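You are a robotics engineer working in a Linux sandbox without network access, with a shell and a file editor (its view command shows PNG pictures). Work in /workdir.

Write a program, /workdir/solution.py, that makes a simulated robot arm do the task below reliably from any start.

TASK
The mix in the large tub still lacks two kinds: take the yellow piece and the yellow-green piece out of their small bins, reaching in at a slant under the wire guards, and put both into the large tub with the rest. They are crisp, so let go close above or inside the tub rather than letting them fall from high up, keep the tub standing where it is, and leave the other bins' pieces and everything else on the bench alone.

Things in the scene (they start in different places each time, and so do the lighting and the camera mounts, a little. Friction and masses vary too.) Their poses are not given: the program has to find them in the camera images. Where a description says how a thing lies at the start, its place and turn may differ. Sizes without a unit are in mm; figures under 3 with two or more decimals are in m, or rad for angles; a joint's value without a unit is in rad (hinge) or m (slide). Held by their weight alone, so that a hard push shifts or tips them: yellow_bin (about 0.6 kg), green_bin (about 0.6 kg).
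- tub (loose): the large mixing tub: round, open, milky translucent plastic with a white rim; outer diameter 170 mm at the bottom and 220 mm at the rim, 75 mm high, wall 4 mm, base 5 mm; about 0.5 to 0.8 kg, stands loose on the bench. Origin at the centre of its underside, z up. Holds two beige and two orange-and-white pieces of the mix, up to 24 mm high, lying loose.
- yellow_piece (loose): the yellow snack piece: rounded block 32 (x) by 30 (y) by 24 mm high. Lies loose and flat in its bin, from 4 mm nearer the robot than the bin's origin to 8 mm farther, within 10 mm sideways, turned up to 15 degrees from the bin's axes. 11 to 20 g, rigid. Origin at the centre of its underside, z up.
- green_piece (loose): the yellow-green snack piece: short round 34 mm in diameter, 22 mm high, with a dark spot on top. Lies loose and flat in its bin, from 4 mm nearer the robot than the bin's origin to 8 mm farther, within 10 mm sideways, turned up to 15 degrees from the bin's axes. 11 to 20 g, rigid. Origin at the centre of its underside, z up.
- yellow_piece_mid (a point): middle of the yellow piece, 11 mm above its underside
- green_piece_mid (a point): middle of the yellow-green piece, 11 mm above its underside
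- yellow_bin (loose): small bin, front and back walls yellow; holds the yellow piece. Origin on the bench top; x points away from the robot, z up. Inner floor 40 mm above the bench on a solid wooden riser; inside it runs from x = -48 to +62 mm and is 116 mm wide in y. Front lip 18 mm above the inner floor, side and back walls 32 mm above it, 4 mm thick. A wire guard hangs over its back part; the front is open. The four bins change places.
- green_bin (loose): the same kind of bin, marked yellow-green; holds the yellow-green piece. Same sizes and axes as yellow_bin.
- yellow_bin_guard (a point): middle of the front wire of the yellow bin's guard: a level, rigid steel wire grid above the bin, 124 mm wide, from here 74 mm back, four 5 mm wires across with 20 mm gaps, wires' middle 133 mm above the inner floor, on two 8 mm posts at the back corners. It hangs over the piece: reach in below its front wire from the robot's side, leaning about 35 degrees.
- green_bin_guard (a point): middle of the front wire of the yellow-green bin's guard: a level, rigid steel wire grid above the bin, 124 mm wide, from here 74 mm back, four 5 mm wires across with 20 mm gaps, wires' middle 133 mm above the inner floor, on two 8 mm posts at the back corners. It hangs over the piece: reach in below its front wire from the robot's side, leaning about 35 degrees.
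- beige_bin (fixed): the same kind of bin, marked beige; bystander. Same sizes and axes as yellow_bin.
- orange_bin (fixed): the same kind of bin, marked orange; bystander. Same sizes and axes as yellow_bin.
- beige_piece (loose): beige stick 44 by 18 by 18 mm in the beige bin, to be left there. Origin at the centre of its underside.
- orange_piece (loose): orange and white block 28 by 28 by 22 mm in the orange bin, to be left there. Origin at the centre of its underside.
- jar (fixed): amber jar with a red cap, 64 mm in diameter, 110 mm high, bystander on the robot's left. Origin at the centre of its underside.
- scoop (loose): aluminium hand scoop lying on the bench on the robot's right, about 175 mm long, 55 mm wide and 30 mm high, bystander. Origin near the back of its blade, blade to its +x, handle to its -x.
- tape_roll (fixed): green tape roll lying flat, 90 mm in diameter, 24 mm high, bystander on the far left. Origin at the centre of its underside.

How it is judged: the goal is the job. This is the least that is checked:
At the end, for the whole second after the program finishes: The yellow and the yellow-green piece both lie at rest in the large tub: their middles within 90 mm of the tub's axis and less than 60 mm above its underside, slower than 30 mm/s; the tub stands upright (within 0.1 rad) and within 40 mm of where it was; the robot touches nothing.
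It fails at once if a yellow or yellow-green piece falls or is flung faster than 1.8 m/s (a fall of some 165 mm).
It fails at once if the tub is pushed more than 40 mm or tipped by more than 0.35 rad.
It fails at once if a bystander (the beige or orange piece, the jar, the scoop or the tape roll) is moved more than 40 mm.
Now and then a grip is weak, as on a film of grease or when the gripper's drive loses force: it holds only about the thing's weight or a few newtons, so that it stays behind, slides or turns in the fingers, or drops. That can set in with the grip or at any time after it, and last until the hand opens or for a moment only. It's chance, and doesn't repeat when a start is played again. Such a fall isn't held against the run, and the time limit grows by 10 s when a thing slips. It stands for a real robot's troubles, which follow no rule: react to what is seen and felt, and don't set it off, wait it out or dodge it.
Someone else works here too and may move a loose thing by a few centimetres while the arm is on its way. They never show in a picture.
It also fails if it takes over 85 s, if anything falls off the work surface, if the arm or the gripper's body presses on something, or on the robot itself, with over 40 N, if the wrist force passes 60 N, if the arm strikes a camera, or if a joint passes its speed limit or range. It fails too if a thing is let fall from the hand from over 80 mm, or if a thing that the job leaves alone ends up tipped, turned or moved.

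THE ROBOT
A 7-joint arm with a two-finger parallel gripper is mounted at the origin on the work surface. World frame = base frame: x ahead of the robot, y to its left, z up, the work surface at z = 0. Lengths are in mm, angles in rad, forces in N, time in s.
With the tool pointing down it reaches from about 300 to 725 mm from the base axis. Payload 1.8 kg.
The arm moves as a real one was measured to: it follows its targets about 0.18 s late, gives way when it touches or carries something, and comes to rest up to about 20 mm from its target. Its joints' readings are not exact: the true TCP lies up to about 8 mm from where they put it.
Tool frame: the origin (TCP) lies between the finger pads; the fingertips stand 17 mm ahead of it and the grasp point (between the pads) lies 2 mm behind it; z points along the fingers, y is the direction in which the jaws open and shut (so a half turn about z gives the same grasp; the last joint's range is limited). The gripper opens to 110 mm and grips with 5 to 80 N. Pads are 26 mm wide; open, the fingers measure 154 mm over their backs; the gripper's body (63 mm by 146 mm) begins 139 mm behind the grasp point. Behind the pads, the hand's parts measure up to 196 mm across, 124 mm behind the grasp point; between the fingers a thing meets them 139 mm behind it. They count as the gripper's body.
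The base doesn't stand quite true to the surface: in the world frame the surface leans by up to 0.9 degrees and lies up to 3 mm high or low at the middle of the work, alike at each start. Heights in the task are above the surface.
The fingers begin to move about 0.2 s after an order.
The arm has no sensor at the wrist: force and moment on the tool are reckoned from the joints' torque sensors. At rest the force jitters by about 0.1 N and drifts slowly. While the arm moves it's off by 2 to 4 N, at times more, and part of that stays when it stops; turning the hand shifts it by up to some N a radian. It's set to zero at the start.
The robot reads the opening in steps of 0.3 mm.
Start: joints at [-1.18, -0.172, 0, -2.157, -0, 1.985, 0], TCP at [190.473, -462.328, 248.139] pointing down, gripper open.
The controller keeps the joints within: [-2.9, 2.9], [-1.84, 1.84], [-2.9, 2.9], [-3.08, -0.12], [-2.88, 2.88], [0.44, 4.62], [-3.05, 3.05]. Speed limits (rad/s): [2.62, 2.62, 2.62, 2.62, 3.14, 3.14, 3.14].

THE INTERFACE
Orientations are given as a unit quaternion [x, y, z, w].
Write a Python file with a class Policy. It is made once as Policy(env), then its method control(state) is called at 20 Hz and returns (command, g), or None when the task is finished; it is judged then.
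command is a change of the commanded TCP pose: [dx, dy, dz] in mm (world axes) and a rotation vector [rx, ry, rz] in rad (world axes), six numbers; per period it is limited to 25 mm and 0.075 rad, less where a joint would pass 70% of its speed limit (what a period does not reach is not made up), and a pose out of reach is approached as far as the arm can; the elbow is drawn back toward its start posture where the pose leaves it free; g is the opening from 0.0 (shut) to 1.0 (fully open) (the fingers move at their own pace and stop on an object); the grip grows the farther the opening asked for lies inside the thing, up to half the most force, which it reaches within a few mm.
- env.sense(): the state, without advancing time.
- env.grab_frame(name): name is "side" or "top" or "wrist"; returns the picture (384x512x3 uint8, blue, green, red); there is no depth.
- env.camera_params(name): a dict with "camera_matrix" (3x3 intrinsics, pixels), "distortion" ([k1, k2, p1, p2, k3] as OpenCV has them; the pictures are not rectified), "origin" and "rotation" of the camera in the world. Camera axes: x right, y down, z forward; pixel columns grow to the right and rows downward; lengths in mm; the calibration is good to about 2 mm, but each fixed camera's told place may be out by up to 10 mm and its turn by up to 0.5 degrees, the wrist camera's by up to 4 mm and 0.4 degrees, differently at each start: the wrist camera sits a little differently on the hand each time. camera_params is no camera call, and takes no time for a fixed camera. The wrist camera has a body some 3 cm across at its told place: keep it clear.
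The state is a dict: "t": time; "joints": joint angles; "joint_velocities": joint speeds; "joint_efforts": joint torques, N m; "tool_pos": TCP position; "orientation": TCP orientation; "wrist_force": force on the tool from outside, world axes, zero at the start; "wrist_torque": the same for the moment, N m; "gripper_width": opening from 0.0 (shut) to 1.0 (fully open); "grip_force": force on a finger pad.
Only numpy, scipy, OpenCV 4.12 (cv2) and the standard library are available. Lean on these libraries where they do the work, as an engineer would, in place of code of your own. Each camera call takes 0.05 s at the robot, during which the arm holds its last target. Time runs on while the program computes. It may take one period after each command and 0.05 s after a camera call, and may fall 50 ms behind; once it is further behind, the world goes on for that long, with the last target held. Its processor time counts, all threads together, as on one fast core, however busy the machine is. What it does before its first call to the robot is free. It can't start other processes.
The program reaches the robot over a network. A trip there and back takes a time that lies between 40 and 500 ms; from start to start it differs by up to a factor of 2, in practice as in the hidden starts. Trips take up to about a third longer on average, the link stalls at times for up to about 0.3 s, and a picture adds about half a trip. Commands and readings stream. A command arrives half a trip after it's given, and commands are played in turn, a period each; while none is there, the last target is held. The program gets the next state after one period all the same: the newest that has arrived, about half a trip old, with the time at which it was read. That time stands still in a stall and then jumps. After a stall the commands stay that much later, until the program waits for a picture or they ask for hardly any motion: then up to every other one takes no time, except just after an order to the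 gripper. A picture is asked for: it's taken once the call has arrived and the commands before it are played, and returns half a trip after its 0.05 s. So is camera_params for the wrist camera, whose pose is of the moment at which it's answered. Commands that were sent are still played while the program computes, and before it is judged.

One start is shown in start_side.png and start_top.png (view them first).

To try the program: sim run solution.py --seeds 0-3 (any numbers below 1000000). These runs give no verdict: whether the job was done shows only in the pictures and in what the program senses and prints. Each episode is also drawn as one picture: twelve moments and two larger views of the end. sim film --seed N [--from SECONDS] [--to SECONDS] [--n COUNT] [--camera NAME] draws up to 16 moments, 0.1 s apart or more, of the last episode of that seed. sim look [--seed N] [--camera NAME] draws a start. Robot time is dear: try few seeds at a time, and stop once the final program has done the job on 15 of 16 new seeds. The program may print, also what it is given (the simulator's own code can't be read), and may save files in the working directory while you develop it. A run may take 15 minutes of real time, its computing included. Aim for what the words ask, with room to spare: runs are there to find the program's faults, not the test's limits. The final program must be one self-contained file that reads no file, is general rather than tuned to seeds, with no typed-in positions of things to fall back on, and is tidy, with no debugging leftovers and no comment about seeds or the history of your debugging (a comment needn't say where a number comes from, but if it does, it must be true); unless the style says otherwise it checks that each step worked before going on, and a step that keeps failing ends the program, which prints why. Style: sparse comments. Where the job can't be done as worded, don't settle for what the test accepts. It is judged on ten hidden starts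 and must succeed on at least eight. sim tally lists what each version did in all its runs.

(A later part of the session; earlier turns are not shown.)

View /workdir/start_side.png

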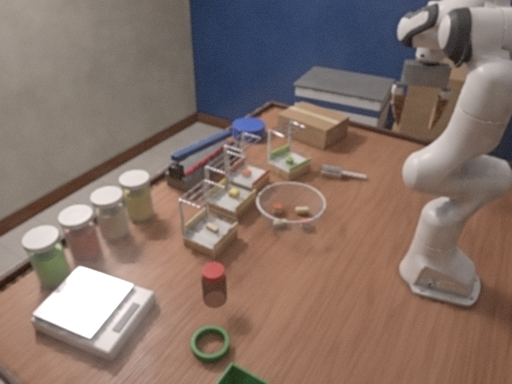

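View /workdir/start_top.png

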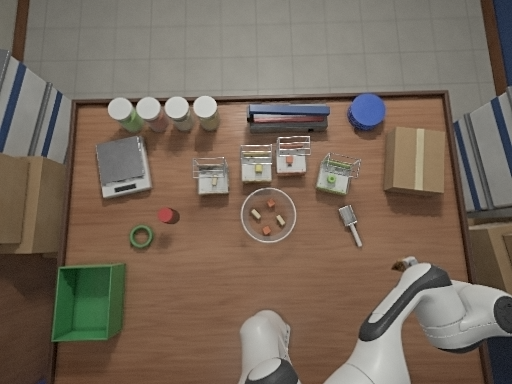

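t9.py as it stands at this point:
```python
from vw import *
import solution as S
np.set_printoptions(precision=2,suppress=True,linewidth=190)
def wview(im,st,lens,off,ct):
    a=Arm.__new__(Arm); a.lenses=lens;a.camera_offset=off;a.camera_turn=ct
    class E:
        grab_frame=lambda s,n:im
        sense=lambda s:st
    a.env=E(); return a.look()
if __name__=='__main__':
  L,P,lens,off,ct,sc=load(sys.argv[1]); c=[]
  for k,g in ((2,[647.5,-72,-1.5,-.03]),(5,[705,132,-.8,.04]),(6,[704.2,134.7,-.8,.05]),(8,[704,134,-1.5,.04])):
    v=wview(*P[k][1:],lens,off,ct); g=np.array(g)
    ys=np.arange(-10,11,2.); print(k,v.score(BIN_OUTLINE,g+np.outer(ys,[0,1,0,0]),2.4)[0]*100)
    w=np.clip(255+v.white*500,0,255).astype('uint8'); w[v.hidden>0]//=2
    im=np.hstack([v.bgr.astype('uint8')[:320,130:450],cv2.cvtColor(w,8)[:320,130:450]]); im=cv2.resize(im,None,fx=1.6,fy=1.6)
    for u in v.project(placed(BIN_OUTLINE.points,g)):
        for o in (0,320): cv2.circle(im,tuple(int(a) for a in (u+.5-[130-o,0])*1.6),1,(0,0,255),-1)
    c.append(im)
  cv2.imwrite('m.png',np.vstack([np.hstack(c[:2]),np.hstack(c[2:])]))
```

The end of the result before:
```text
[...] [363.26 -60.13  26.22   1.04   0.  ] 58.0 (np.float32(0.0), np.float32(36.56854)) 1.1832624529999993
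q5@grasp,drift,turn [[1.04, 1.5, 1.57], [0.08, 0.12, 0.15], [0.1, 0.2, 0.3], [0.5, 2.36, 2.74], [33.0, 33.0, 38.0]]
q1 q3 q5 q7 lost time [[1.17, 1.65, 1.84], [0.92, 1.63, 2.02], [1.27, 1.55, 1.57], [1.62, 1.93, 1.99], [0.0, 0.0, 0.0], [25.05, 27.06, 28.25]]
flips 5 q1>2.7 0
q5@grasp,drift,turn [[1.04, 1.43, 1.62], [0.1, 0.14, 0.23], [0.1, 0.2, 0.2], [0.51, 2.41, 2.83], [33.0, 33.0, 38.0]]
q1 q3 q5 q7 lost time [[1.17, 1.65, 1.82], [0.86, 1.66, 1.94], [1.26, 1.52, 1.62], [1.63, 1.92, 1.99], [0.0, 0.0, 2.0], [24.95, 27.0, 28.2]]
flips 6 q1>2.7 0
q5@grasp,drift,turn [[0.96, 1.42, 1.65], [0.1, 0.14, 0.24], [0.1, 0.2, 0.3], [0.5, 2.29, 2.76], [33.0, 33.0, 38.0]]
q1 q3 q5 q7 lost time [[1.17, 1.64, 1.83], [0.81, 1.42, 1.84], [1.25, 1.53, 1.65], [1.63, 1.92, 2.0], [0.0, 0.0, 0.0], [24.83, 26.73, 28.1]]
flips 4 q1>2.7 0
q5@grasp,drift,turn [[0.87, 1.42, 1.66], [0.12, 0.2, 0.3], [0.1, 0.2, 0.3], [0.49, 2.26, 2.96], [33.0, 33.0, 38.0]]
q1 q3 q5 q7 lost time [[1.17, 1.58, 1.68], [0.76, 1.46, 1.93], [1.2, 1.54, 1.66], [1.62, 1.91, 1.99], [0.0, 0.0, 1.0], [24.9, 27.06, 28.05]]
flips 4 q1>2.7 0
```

```bash
cd /workdir; cat > t18.py <<'E'
from t9 import *
L,P,lens,off,ct,sc=load('d/r_1799225042214.pkl'); S0=Scene.__new__(Scene); S0.__dict__=sc; S0.blocked=[]
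S0.pieces['yellow']=np.array([575.6,167.9,43,.3])
for t in (37.5,40.2):
    a=Arm.__new__(Arm); a.lag=np.zeros(7); a.state=min(P,key=lambda p:abs(p[2]['t']-t))[2]; a.anchor()
    g=np.array([573.45,167.21,67.79,.3,.576]); print(a.winding(way_in(g,a.pose)+[g,drawn_back(g,100)]),plan_grasp(S0,'yellow',a))
E
python3 t18.py; sed -n 1,60p solution.py; awk 'length>120' solution.py; python3 -m pyflakes solution.py 2>&1 | head
```

```bash
cd /workdir; sed -n '370,$p' solution.py | head -c 29000
```

```text
2.5575958577182645 (array([573.76, 167.53,  67.64,   0.2 ,   0.49]), np.float64(58.0))
3.0326309586475593 (array([573.76, 167.53,  67.64,   0.2 ,   0.49]), np.float64(58.0))
"""Take the yellow and the yellow-green piece from their guarded bins and lay them in the tub.

The top camera gives the layout, the wrist camera refines it, and each hand pose is chosen
for its clearance from what was seen. Lengths in mm, angles in rad. A thing's pose is
(x, y, z, yaw); a hand pose is (x, y, z, yaw, lean), leaning back from the way it heads.
"""
from collections import namedtuple

import cv2
import numpy as np
from scipy import ndimage
from scipy.linalg import null_space
from scipy.spatial import cKDTree
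from scipy.spatial.transform import Rotation

FLOOR_Z, LIP_Z, WALL_Z, GUARD_Z = 40.0, 58.0, 72.0, 173.0
WIRES_X = np.linspace(-9.0, 65.0, 4)
TUB_FLOOR_Z, TUB_FLOOR_RADIUS, RIM_Z, RIM_RADIUS = 5.0, 81.0, 75.0, 108.0
JAR_Z, JAR_RADIUS = 110.0, 32.0
PIECE_HUE = {"yellow": (53.0, 11.0), "green": (86.0, 18.0)}  # centre and spread, degrees

PERIOD, REACH, FULL_OPENING = 0.05, 790.0, 110.0
SHOULDER, TCP_TO_WRIST, WRIST_OFFSET = np.array([0, 0, 333.0]), 331.0, 88.0
WRIST_SPAN = (265.0, 690.0)  # usable distances from shoulder to wrist
LINKS = ((0, 333, 0), (0, 0, -90), (0, 316, 90), (82.5, 0, 90), (-82.5, 384, -90), (0, 0, 90), (88, 331, 90))
JOINT_PACE = 0.38 * np.array([2.62] * 4 + [3.14] * 3)
ELBOW_PULL = 0.025 * np.array([0, 0, 1, 0, 1, 0, 0])
FRICTION_LAG, LAG_TRAVEL = np.array([0, 0.009, 0, 0.005, 0, 0.023, 0]), 0.035
FELT_AFTER = (0.28, 0.62)  # s after a command, when the readings begin and cease to show it
TIP_Z, TIP_HALF_WIDTH = 17.0, 12.0
FINGER_TAPER = ((0, TIP_Z, 8, 5), (-15, 0, 14, 5), (-30, -15, 19, 5), (-48, -30, 26, 6), (-70, -48, 35, 10),
                (-105, -70, 40, 15))  # tool z from and to, thickness, wanted margin
SAFE_Z, SLANT, STANDOFF = 225.0, np.radians(33), 55.0
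FLOOR_GAP, DROP_GAP = 4.0, 3.0
JAWS = np.array([(58, 0, 0, 0), (50, 0, 0, 0.16), (50, 0, -5, 0.7), (50, 0, 5, 0.7), (50, -7, 0, 1.0),
                 (50, 7, 0, 1.0), (42, 0, 0, 1.2)])  # opening, shift ahead, shift aside, cost
SHUT, THINNEST = 13.0, 18.0
TRIES, NO_ROOM = 5, 25.0

Held = namedtuple("Held", "corners lean width")  # the piece's corners in tool axes, lean and width at the grasp


class Setback(Exception):
    """A step did not work and may be tried again."""


class Bump(Setback):
    """The hand pressed on something."""


class Slip(Setback):
    """The piece left the fingers."""


# Geometry

def line(a, b, step=6.0):
    return np.linspace(a, b, int(np.linalg.norm(np.subtract(b, a)) / step) + 2)


        if score < (0.095 if rise else 0.06) or seen < 0.45 or abs(pose[2] - self.bins[i, 2]) > 16 or apart(others, pose).min() < 90:
        finger = np.vstack([grid([-14, 14], [y - 2, y + 6], [TIP_Z + 4]), grid([-17, 17], [y - 2, y + 45], [-70, -150])])
```

```text

class Scene:
    """What is known of the bench, in the frame that the arm's readings give."""

    def __init__(self, view):
        self.bins, self.tub, self.jar = find_bins(view), find_tub(view), find_jar(view)
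        if len(self.bins) < 4 or self.tub is None:
            raise Setback("the four bins and the tub are not all in sight")
        self.mix = find_mix(view, self.tub)
        clutter = find_clutter(view)
        self.clutter = clutter[(apart(clutter, self.bins[:, None]).min(0) > 125) & (apart(clutter, self.tub) > 125)]
        self.top_error, self.aligned = np.zeros(4), False
        self.blocked = []  # (yaw, lean) of approaches that did not get through
        self.pieces, self.background = {}, {}
        for kind in PIECE_HUE:
            like = np.nan_to_num(view.likeness(kind, self.bins))
            response, cells = piece_response(view, like)
            in_bins = np.where(apart(cells, self.bins[:, None, None]).min(0) < 35, response, 0)
            if in_bins.max() < 0.15:
                raise Setback(f"no {kind} piece is in sight in the bins")
            self.pieces[kind] = self.resting(view, cells[peaks(in_bins, 5, 1)][0])
            view.paint(like, placed(2 * piece_model(kind), self.pieces[kind]), 0)
            self.background[kind] = cv2.dilate(like, None)

    def bin_under(self, point):
        for i, pose in enumerate(self.bins):
            x, y, _ = local(point, pose)
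            if -50 < x < 64 and abs(y) < 60:
                return i
        return None

    def in_tub(self, point):
        return apart(point, self.tub) < TUB_FLOOR_RADIUS + 5

    def lying_at(self, point):
        """Pose of a piece on whatever is below a point."""
        under = self.bin_under(point)
        z = self.tub[2] + TUB_FLOOR_Z * self.in_tub(point) if under is None else self.bins[under, 2] + FLOOR_Z
        return np.r_[point[:2], z, 0]

    def resting(self, view, point):
        """Pose of a piece seen in the direction of a point."""
        pixel = view.project(point[:3])
        for z in (FLOOR_Z, self.tub[2]):
            place = view.on_plane(pixel, z + 14)
            if self.bin_under(place) is not None:
                break
        return self.lying_at(place)

    def obstacles(self, leaving_out):
        points = [placed(BIN_SOLID, self.bins).reshape(-1, 3), placed(TUB_SOLID, self.tub),
                  placed(JAR_SOLID, self.jar), placed(self.mix, self.tub), self.clutter]
        points += [placed(piece_model(k), pose) for k, pose in self.pieces.items() if k != leaving_out]
        return np.vstack(points)

    def shift(self, offset):
        for pose in (self.bins, self.tub, self.jar, self.top_error, *self.pieces.values()):
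            pose += offset
        self.clutter += offset[:3]

    def move_with(self, pose, fitted, carried):
        for piece in carried:
            piece[:3] += fitted[:3] - pose[:3]
        pose[:] = fitted

    def refit_bin(self, view, i, rise=True):
        pose, score, seen = view.fit(bin_outline(view, self.bins[i]), self.bins[i], 54, 0.24, rise)
        others = np.delete(self.bins, i, 0)
        if score < (0.095 if rise else 0.06) or seen < 0.45 or abs(pose[2] - self.bins[i, 2]) > 16 or apart(others, pose).min() < 90:
            return False
        if not self.aligned:
            self.shift((pose - self.bins[i]) * [1, 1, 1, 0] * (apart(pose, self.bins[i]) < 33))
            self.aligned = True
        self.move_with(self.bins[i], pose, [p for p in self.pieces.values() if self.bin_under(p) == i])
        return True

    def refit_tub(self, view, rise=True):
        pose, score, seen = view.fit(TUB_OUTLINE, self.tub, 66, 0, rise)
        if score < 0.05 or seen < 0.3 or abs(pose[2]) > 25:
            return False
        self.move_with(self.tub, pose, [p for p in self.pieces.values() if self.in_tub(p)])
        return True

    def refit_near(self, view, point):
        """Update the bins and the tub around a point; False if a bin under it cannot be made out."""
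        under = self.bin_under(point)
        distances = apart(self.bins, point)
        found = [i for i in np.argsort(distances) if distances[i] < 240 and self.refit_bin(view, i)]
        if apart(self.tub, point) < 200:
            self.refit_tub(view)
        return under is None or under in found

    def refit_piece(self, view, kind, span):
        like = view.likeness(kind, self.bins)
        rough, quality = match_piece(view, np.nan_to_num(like), kind, self.pieces[kind], span, [0, np.pi / 4])
        if quality < 0.16 or np.hypot(*rough[:2]) > REACH:
            return False
        if apart(rough, self.tub) > TUB_FLOOR_RADIUS:
            pixels = view.project(placed(ring(RIM_RADIUS - 4, RIM_Z, 60), self.tub)).astype(np.int32)
            rim = cv2.polylines(np.zeros_like(view.hidden), [pixels], True, 1, int(14 * view.scale(self.tub)))
            like[(rim > 0) & (like < 0.4)] = np.nan
        guess, yaws = self.resting(view, rough[:3] + [0, 0, 14]), np.arange(24) * np.pi / 24
        self.pieces[kind] = match_piece(view, np.nan_to_num(like, nan=0.4), kind, guess, 12, yaws)[0]
        return True

    def search(self, view, kind):
        """Places where the top camera sees a piece that was not there at first, likeliest first."""
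        for i in range(len(self.bins)):
            self.refit_bin(view, i, rise=False)
        self.refit_tub(view, rise=False)
        new = np.maximum(np.nan_to_num(view.likeness(kind, self.bins)) - self.background[kind], 0)
        response, cells = piece_response(view, new)
        where = peaks(response, 9, 2)
        return [self.resting(view, cell) for cell, strength in zip(cells[where], response[where]) if strength > 0.06]


# Planning

def way_in(grasp, start):
    """Poses down the hand's axis to the stand-off; from a different attitude low down, backing out first."""
    turn = np.abs(grasp - start)[3:].max()
    if start[2] > SAFE_Z - 25:
        way = [drawn_up(grasp, SAFE_Z), drawn_back(grasp, 110)]
    elif turn > 0.45:
        way = [drawn_up(start, SAFE_Z), drawn_up(grasp, SAFE_Z), drawn_back(grasp, 110)]
    elif turn > 0.25 or apart(drawn_back(grasp, STANDOFF), start) > 22:
        way = [drawn_back(start, 35), drawn_back(grasp, STANDOFF + 35)]
    else:
        way = []
    return way + [drawn_back(grasp, STANDOFF)]


def grasp_options(scene, kind, start):
    """Rows of (cost, yaw, lean, opening, shift ahead, shift aside), the most natural first."""
    piece, under = scene.pieces[kind], scene.bin_under(scene.pieces[kind])
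    if under is None:
        heading, slant, turns, leans = bearing(piece), 0.0, np.linspace(-1.5, 1.5, 21), np.linspace(-0.6, 0.6, 7)
    else:
        heading, slant, turns = scene.bins[under, 3], SLANT, np.linspace(-0.7, 0.7, 15)
        leans = SLANT + np.radians([-10, -5, 0, 5, 11])
    turn, lean, choice = grid(turns, leans, range(len(JAWS))).T
    yaw, (opening, ahead, aside, cost) = heading + turn, JAWS[choice.astype(int)].T
    if kind == "yellow":
        skew = np.abs((yaw - piece[3] + np.pi / 4) % (np.pi / 2) - np.pi / 4)
        cost += 0.6 * skew ** 2 + 2 * (opening - 2 * np.abs(aside) < 35 + 14 * skew)
    cost += (0.6 * turn ** 2 + 8 * (lean - slant) ** 2) * (0.25 if under is None else 1)
    if start[2] < SAFE_Z - 25:
        cost += 3 * (yaw - start[3]) ** 2 + 12 * (lean - start[4]) ** 2
    for tried_yaw, tried_lean in scene.blocked:
        cost += np.hypot(yaw - tried_yaw, 2 * (lean - tried_lean)) < 0.16
    return np.c_[cost, yaw, lean, opening, ahead, aside][np.argsort(cost)]


def plan_grasp(scene, kind, arm):
    """The hand pose and opening for the piece with the most room on the way in."""
    piece, obstacles, start = scene.pieces[kind], scene.obstacles(kind), arm.pose
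    obstacles = obstacles[apart(obstacles, piece) < 260]
    best, rehearsals = (NO_ROOM, None, None), 0
    for cost, yaw, lean, opening, ahead, aside in grasp_options(scene, kind, start):
        if cost > best[0] or rehearsals > 9:
            break
        hand, boxes = reachable(np.r_[piece[:2], piece[2] + 25, yaw, lean]), hand_boxes(opening)
        height = FLOOR_GAP + TIP_Z * np.cos(hand[4]) + TIP_HALF_WIDTH * abs(np.sin(hand[4]))
        hand[:3] = placed(np.array([[ahead - 4 * np.sin(hand[4]), aside, height]]), np.r_[piece[:3], yaw])
        if cost + 2 * crowding([hand], boxes, obstacles)[0] >= best[0]:
            continue
        crowd, clearance = crowding([drawn_back(hand, d) for d in (0, 25, 55, 90, 130, 180)], boxes, obstacles)
        cost += 2 * crowd
        if cost < best[0] and clearance > -4:
            cost += arm.winding(way_in(hand, start) + [hand, drawn_back(hand, 100)])
            rehearsals += 1
            best = min(best, (cost, hand, opening), key=lambda option: option[0])
    if best[1] is None:
        raise Setback(f"there is no room for the hand around the {kind} piece")
    return best[1:]


def free_spot(scene, kind):
    """A bare place on the tub's floor, leaving another for the second piece if that is still to come."""
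    spots = grid(np.arange(-40, 41, 4), np.arange(-40, 41, 4), [0])
    spots = spots[np.hypot(spots[:, 0], spots[:, 1]) <= 40] + scene.tub[:3]
    laid = [placed(piece_model(k), p) for k, p in scene.pieces.items() if k != kind and scene.in_tub(p)]
    taken = np.vstack([placed(scene.mix, scene.tub), placed(ring(TUB_FLOOR_RADIUS, 0, 60), scene.tub), *laid])
    room = cKDTree(taken[:, :2]).query(spots[:, :2])[0]
    if not laid:
        room = np.minimum(np.minimum(room, room[:, None]), apart(spots, spots[:, None]) - 19).max(0)
    return spots[room.argmax()]


def plan_release(scene, kind, held, opening, yaw):
    """The hand pose, not far from `yaw`, that has the piece just above a bare place in the tub."""
    spot, obstacles, options = free_spot(scene, kind), scene.obstacles(kind), []
    obstacles = obstacles[apart(obstacles, spot) < 200]
    for turn, lean in grid(np.linspace(-0.9, 0.9, 13), [0.5 * held.lean, 0.8 * held.lean]):
        hand = reachable(np.r_[spot[:2], 40, bearing(spot) + turn, lean])
        corners, tilt = attitude(hand).apply(held.corners), held.lean - hand[4]
        # A piece set down on its front edge rocks back.
        lead = 16 * tilt * np.array([np.cos(hand[3]), np.sin(hand[3])])
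        hand[:3] = spot + np.r_[lead - corners[:, :2].mean(0), TUB_FLOOR_Z + DROP_GAP - corners[:, 2].min()]
        cost = crowding([hand], hand_boxes(opening), obstacles)[0]
        options.append((cost + 0.1 * turn ** 2 + 0.2 * (hand[3] - yaw) ** 2 + 2 * tilt ** 2, hand))
    return min(options, key=lambda option: option[0])[1]


def plan_carry(scene, kind, start, release):
    """The lowest clear way from where the hand is to above the tub."""
    obstacles, boxes = scene.obstacles(kind), hand_boxes(34, holding=True)
    for z in np.linspace(np.clip(start[2], 140, SAFE_Z), SAFE_Z, 5):
        way = [drawn_up(start, z), drawn_up(np.r_[scene.tub[:2], RIM_Z - 20, release[3:]], z)]
        if crowding(np.linspace(*way, 24), boxes, obstacles)[0] < 0.02:
            break
    return way


def plan_exit(scene, kind, start, opening):
    """The clearest way up to the safe height: along the hand's axis, straight up, or one after the other."""
    if start[2] > SAFE_Z - 15:
        return []
    ways = [[turn, at_height(turn, max(turn[2], SAFE_Z))]
            for turn in (drawn_up(start, z) for z in (SAFE_Z, 150, start[2] + 10))]
    obstacles, boxes = scene.obstacles(kind), hand_boxes(opening)
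    return min(ways, key=lambda way: crowding(
        np.vstack([np.linspace(start, way[0], 8)[1:], np.linspace(*way, 6)]), boxes, obstacles)[0])


# Motion

def jacobian(joints):
    frame, frames = np.eye(4), []
    for q, (a, d, twist) in zip(joints, LINKS):
        c, s, ct, st = np.cos(q), np.sin(q), np.cos(np.radians(twist)), np.sin(np.radians(twist))
        frame = frame @ [[c, -s, 0, a], [s * ct, c * ct, -st, -d * st], [s * st, c * st, ct, d * ct], [0, 0, 0, 1]]
        frames.append(frame[:3])
    axes, origins = np.array(frames)[..., 2], np.array(frames)[..., 3]
    return np.vstack([np.cross(axes, origins[-1] - origins).T, axes.T])


class Arm:
    """Moves are generators that yield one command a period."""

    def __init__(self, env):
        self.env, self.state, self.opening, self.held = env, env.sense(), FULL_OPENING, None
        self.lenses = {name: env.camera_params(name) for name in ("top", "wrist")}
        self.lag = np.zeros(7)
        self.anchor()
        wrist = self.lenses["wrist"]
        self.camera_offset = self.turn.inv().apply(wrist["origin"] - self.place)
        self.camera_turn = self.turn.inv() * Rotation.from_quat(wrist["rotation"])

    def anchor(self):
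        """Start the next move from the measured pose, so that it makes up the tracking error."""
        self.place, self.turn = np.array(self.state["tool_pos"]), Rotation.from_quat(self.state["orientation"])

    @property
    def pose(self):
        yaw, pitch, _ = self.turn.as_euler("ZYX")
        return np.r_[self.place, yaw, -pitch]

    @property
    def width(self):
        return self.state["gripper_width"] * FULL_OPENING

    def check_grip(self):
        if self.held and self.width < THINNEST:
            raise Slip("the piece slipped from the fingers")

    def rest(self):
        """Wait until the commands have played out and arm and fingers stand still."""
        past = []
        for tick in range(50):
            past.append((self.state["t"], np.r_[self.state["tool_pos"], self.width]))
            now, here = past[-1]
            before = [p for t, p in past if t <= now - 0.12]
            if tick >= 9 and now - past[0][0] > 0.45 and np.linalg.norm(here - before[-1]) < 1.0:
                break
            yield np.zeros(6)
        self.anchor()

    def rehearse(self, hands, speed, nudge=0.0):
        """Yield (step, joints, lag) through hand poses, slowed where a joint would hurry and led by friction lag."""
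        place, turn, joints, lag = self.place, self.turn, self.state["joints"] + nudge, self.lag
        for hand, pace in zip(hands, np.broadcast_to(speed, len(hands))):
            leg = np.r_[hand[:3] - place, (attitude(hand) * turn.inv()).as_rotvec()]
            full = PERIOD / max(np.linalg.norm(leg[:3]) / pace, np.linalg.norm(leg[3:]) / 0.9, PERIOD)
            left, place, turn = 1.0, hand[:3], attitude(hand)
            while left > 1e-6:
                J = jacobian(joints)
                inverse = np.linalg.pinv(J)
                hurry = np.abs(inverse @ leg / (JOINT_PACE * PERIOD)).max()
                share = min(left, full / np.clip(full * hurry, 1, 8))
                change = inverse @ leg * share - (np.eye(7) - inverse @ J) @ (ELBOW_PULL * joints)
                more = (np.sign(change) - lag) * (1 - np.exp(-np.abs(change) / LAG_TRAVEL))
                joints, lag, left = joints + change, lag + more, left - share
                yield leg * share + J @ (FRICTION_LAG * more), joints, lag

    def winding(self, hands):
        """Cost of how far joints 1 and 3 would wind up; near the singular posture they can run to their stops."""
        elbow, speed = null_space(jacobian(self.state["joints"]))[:, 0], [170] * (len(hands) - 2) + [30, 100]
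        joints = np.array([q for nudge, skew in ((-0.15, 0), (0.15, 0), (0, -0.05), (0, 0.05))
                           for _, q, _ in self.rehearse(np.add(hands, [0, 0, 0, skew, 0]), speed, nudge * elbow)])
        return max(0.0, np.abs(joints[:, [0, 2]]).max() - 1.3) ** 2

    def check_force(self, start, limit, under_way):
        """At a bump, take back the travel still under way and ease off."""
        push = self.state["wrist_force"] - start
        if np.linalg.norm(push) > limit:
            back = 3 * push / np.linalg.norm(push) - under_way
            count = int(np.linalg.norm(back) / 15) + 1
            yield from [np.r_[back / count, 0, 0, 0]] * count
            yield from self.rest()
            raise Bump(f"the hand met something ({np.linalg.norm(push):.0f} N)")

    def move(self, hands, speed=260.0, force=20.0):
        """Pass through hand poses, at one speed or one for each leg, and come to rest."""
        steps, _, lags = zip(*self.rehearse(hands, speed))
        steps = ndimage.uniform_filter1d(np.pad(steps, ((2, 2), (0, 0))), 5, 0, mode="constant")
        start, sent = np.array(self.state["wrist_force"]), self.place.copy()
        for step, self.lag in zip(steps, np.pad(lags, ((2, 2), (0, 0)), mode="edge")):
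            yield from self.check_force(start, force, sent - self.state["tool_pos"])
            self.check_grip()
            sent += step[:3]
            yield step
        yield from self.rest()
        self.check_grip()

    def creep(self, goal, direction):
        """Close in on a point along a line under feedback, allowing for commands not yet felt."""
        start, clock = np.array(self.state["wrist_force"]), self.state["t"]
        times, steps = [clock], [np.zeros(3)]
        for tick in range(110):
            now, error = self.state["t"], goal - self.state["tool_pos"]
            under_way = np.interp(now - np.array(times), FELT_AFTER, (1, 0)) @ np.array(steps)
            if np.linalg.norm(error) < 2 + tick / 50 and np.linalg.norm(under_way) < 2.5 + tick / 50:
                break
            yield from self.check_force(start, 7.0, under_way)
            self.check_grip()
            along = (error - under_way) @ direction
            across = error - under_way - along * direction
            pace = np.interp(np.linalg.norm(np.cross(error, direction)), (3, 7), (1.8, 0))
            steps.append(np.clip(0.25 * across, -1.5, 1.5) + np.clip(0.3 * along, -1, pace) * direction)
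            clock = np.clip(clock + PERIOD, now, now + 0.4)
            times.append(clock)
            yield np.r_[steps[-1], 0, 0, 0]
        self.anchor()

    def grip(self, opening):
        """Open or close, and wait until the fingers are there or have stopped on something."""
        start, self.opening, self.held = self.width, opening, None
        still = 0
        for _ in range(50):
            before = self.state["t"], self.width
            yield np.zeros(6)
            if self.state["t"] > before[0]:
                still = still + 1 if abs(self.width - before[1]) < 0.7 else 0
            if abs(self.width - opening) < 1.5 or (abs(self.width - start) > 2 and still >= 2):
                break
        self.anchor()

    def look_from_top(self, correction=np.zeros(3)):
        lens = self.lenses["top"]
        return View(self.env.grab_frame("top"), lens, lens["origin"] + correction, Rotation.from_quat(lens["rotation"]))

    def look(self):
        image = self.env.grab_frame("wrist")
        self.state = self.env.sense()
        self.anchor()
        view = View(image, self.lenses["wrist"], self.place + self.turn.apply(self.camera_offset),
                    self.turn * self.camera_turn)
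        y = self.width / 2
        finger = np.vstack([grid([-14, 14], [y - 2, y + 6], [TIP_Z + 4]), grid([-17, 17], [y - 2, y + 45], [-70, -150])])
        for part in (finger, finger * [1, -1, 1], grid([-32, 34], [-120, 120], [-139, -160])):
            view.paint(view.hidden, self.place + self.turn.apply(part), 1)
        return view


class Policy:
    def __init__(self, env):
        self.arm, self.scene = Arm(env), None
        self.park = at_height(self.arm.pose, SAFE_Z + 25)
        self.steps = self.run()

    def control(self, state):
        self.arm.state = state
        command = next(self.steps, None)
        return None if command is None else (command, self.arm.opening / FULL_OPENING)

    def run(self):
        try:
            self.survey()
            for kind in sorted(PIECE_HUE, key=lambda k: apart(self.scene.pieces[k], self.park)):
                yield from self.deliver(kind)
            print("Both pieces lie in the tub.")
        except Setback as reason:
            print(f"Stopping: {reason}.")

    def survey(self):
        for tries_left in reversed(range(TRIES)):
            try:
                self.scene = Scene(self.arm.look_from_top())
                return
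            except Setback:
                if not tries_left:
                    raise

    def deliver(self, kind):
        self.scene.blocked.clear()
        for attempt in range(TRIES):
            try:
                if not self.arm.held:
                    yield from self.find(kind)
                    if self.scene.in_tub(self.scene.pieces[kind]):
                        return
                    yield from self.pick(kind)
                yield from self.lay(kind)
                return
            except Setback as reason:
                print(f"{kind} piece, try {attempt + 1}: {reason}.")
                yield from self.withdraw(kind, slipped=isinstance(reason, Slip))
        raise Setback(f"the {kind} piece is not in the tub after {TRIES} tries")

    def cross_to(self, hand, kind):
        """Go to a pose above the guards by way of the safe height."""
        rise = plan_exit(self.scene, kind, self.arm.pose, self.arm.width)
        way = np.linspace(rise[-1] if rise else self.arm.pose, hand, 5)[1:]
        yield from self.arm.move(rise + [reachable(pose) for pose in way], speed=330.0)

    def find(self, kind):
        """Hover where the wrist camera sees the piece; ask the top camera if it is not where expected."""
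        scene = self.scene
        if (yield from self.inspect(kind)):
            return
        yield from self.cross_to(self.park, kind)
        last_seen = scene.pieces[kind]
        for place in scene.search(self.arm.look_from_top(scene.top_error[:3]), kind):
            scene.pieces[kind] = place
            if (yield from self.inspect(kind)):
                return
        scene.pieces[kind] = last_seen
        raise Setback("the piece is nowhere in sight")

    def inspect(self, kind, again=True):
        scene, piece = self.scene, self.scene.pieces[kind]
        under = scene.bin_under(piece)
        yaw, lean = (bearing(piece), 0.3) if under is None else (scene.bins[under, 3], SLANT - 0.05)
        self.arm.opening = FULL_OPENING
        yield from self.cross_to(drawn_up(np.r_[piece[:3] + [0, 0, 25], yaw, lean], SAFE_Z), kind)
        view = self.arm.look()
        if not (scene.refit_near(view, piece.copy()) and scene.refit_piece(view, kind, 170)):
            return False
        if again and apart(scene.pieces[kind], piece) > 45:
            return (yield from self.inspect(kind, again=False))
        return True

    def pick(self, kind):
        """Reach in, look once more from close by and close on the piece."""
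        arm, scene = self.arm, self.scene
        grasp, arm.opening = plan_grasp(scene, kind, arm)
        try:
            for _ in range(3):
                yield from arm.move(way_in(grasp, arm.pose), speed=170.0, force=12.0)
                view = arm.look()
                if not (scene.refit_near(view, scene.pieces[kind].copy()) and scene.refit_piece(view, kind, 45)):
                    raise Setback("the piece was lost from sight on the way in")
                grasp, arm.opening = plan_grasp(scene, kind, arm)
                if len(way_in(grasp, arm.pose)) == 1:
                    break
            else:
                raise Setback("the hand does not come to line up with the piece")
            yield from self.descend(drawn_back(grasp, 45), grasp)
        except Setback:
            scene.blocked.append(grasp[3:])
            raise
        yield from arm.grip(SHUT)
        if not THINNEST < arm.width < 46:
            raise Setback("the fingers did not close on the piece")
        corners = arm.turn.inv().apply(placed(piece_model(kind), scene.pieces[kind]) - arm.place)
        arm.held = Held(corners - [0, corners[:, 1].mean(), 0], arm.pose[4], arm.width)

    def descend(self, gate, goal):
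        """Line up at the gate, then creep to the goal; touching down just short of it is fine."""
        arm, direction = self.arm, (goal - gate)[:3] / np.linalg.norm((goal - gate)[:3])
        off_line = np.linalg.norm(np.cross(arm.place - goal[:3], direction))
        if off_line > 9 or (attitude(goal) * arm.turn.inv()).magnitude() > 0.07:
            yield from arm.move([gate], speed=60.0, force=8.0)
        try:
            yield from arm.creep(goal[:3], direction)
        except Bump as bump:
            print(f"Touched down: {bump}.")
        if np.linalg.norm(arm.place - goal[:3]) > 14:
            raise Setback("the hand was stopped short")

    def lay(self, kind):
        """Carry the piece over, set it down on a bare place in the tub and see that it lies there."""
        arm, scene, held = self.arm, self.scene, self.arm.held
        opening = held.width + 11
        release = plan_release(scene, kind, held, opening, arm.pose[3])
        # On reversing, joint friction makes the hand stray toward the guard; aim below the axis.
        start = arm.pose - np.r_[arm.turn.apply([7, 0, 0]), 0, 0]
        way = [drawn_back(start, 40)] + plan_carry(scene, kind, start, release)
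        yield from arm.move(way, speed=(55.0, 100.0, 190.0), force=15.0)
        if not any(scene.refit_tub(arm.look()) for _ in range(2)):
            raise Setback("the tub is not where it was")
        release = plan_release(scene, kind, held, opening, release[3])
        yield from arm.move([at_height(release, 125), release + [0, 0, 36, 0, 0]], speed=140.0, force=12.0)
        if scene.refit_tub(arm.look()):
            release = plan_release(scene, kind, held, opening, release[3])
        yield from self.descend(release + [0, 0, 28, 0, 0], release)
        yield from arm.grip(opening)
        scene.pieces[kind] = scene.lying_at(arm.place)
        yield from arm.move([at_height(release, 90)], speed=200.0)
        arm.opening = FULL_OPENING
        yield from arm.move([drawn_up(arm.pose, 170)])
        view = arm.look()
        scene.refit_tub(view)
        if not (scene.refit_piece(view, kind, 40) and scene.in_tub(scene.pieces[kind])):
            raise Setback("the piece is not to be seen in the tub")

    def withdraw(self, kind, slipped):
        """Back out after a setback, keeping hold of a piece that is being carried."""
        arm = self.arm
        if slipped:
            self.scene.pieces[kind], arm.held = self.scene.lying_at(arm.state["tool_pos"]), None
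        yield from arm.rest()
        if not arm.held:
            yield from arm.grip(np.clip(arm.width + 8, 44, max(arm.opening, 56)))
        if way := plan_exit(self.scene, kind, arm.pose, arm.width):
            try:
                yield from arm.move(way, speed=170.0, force=30.0)
            except Slip:
                yield from self.withdraw(kind, slipped=True)
```

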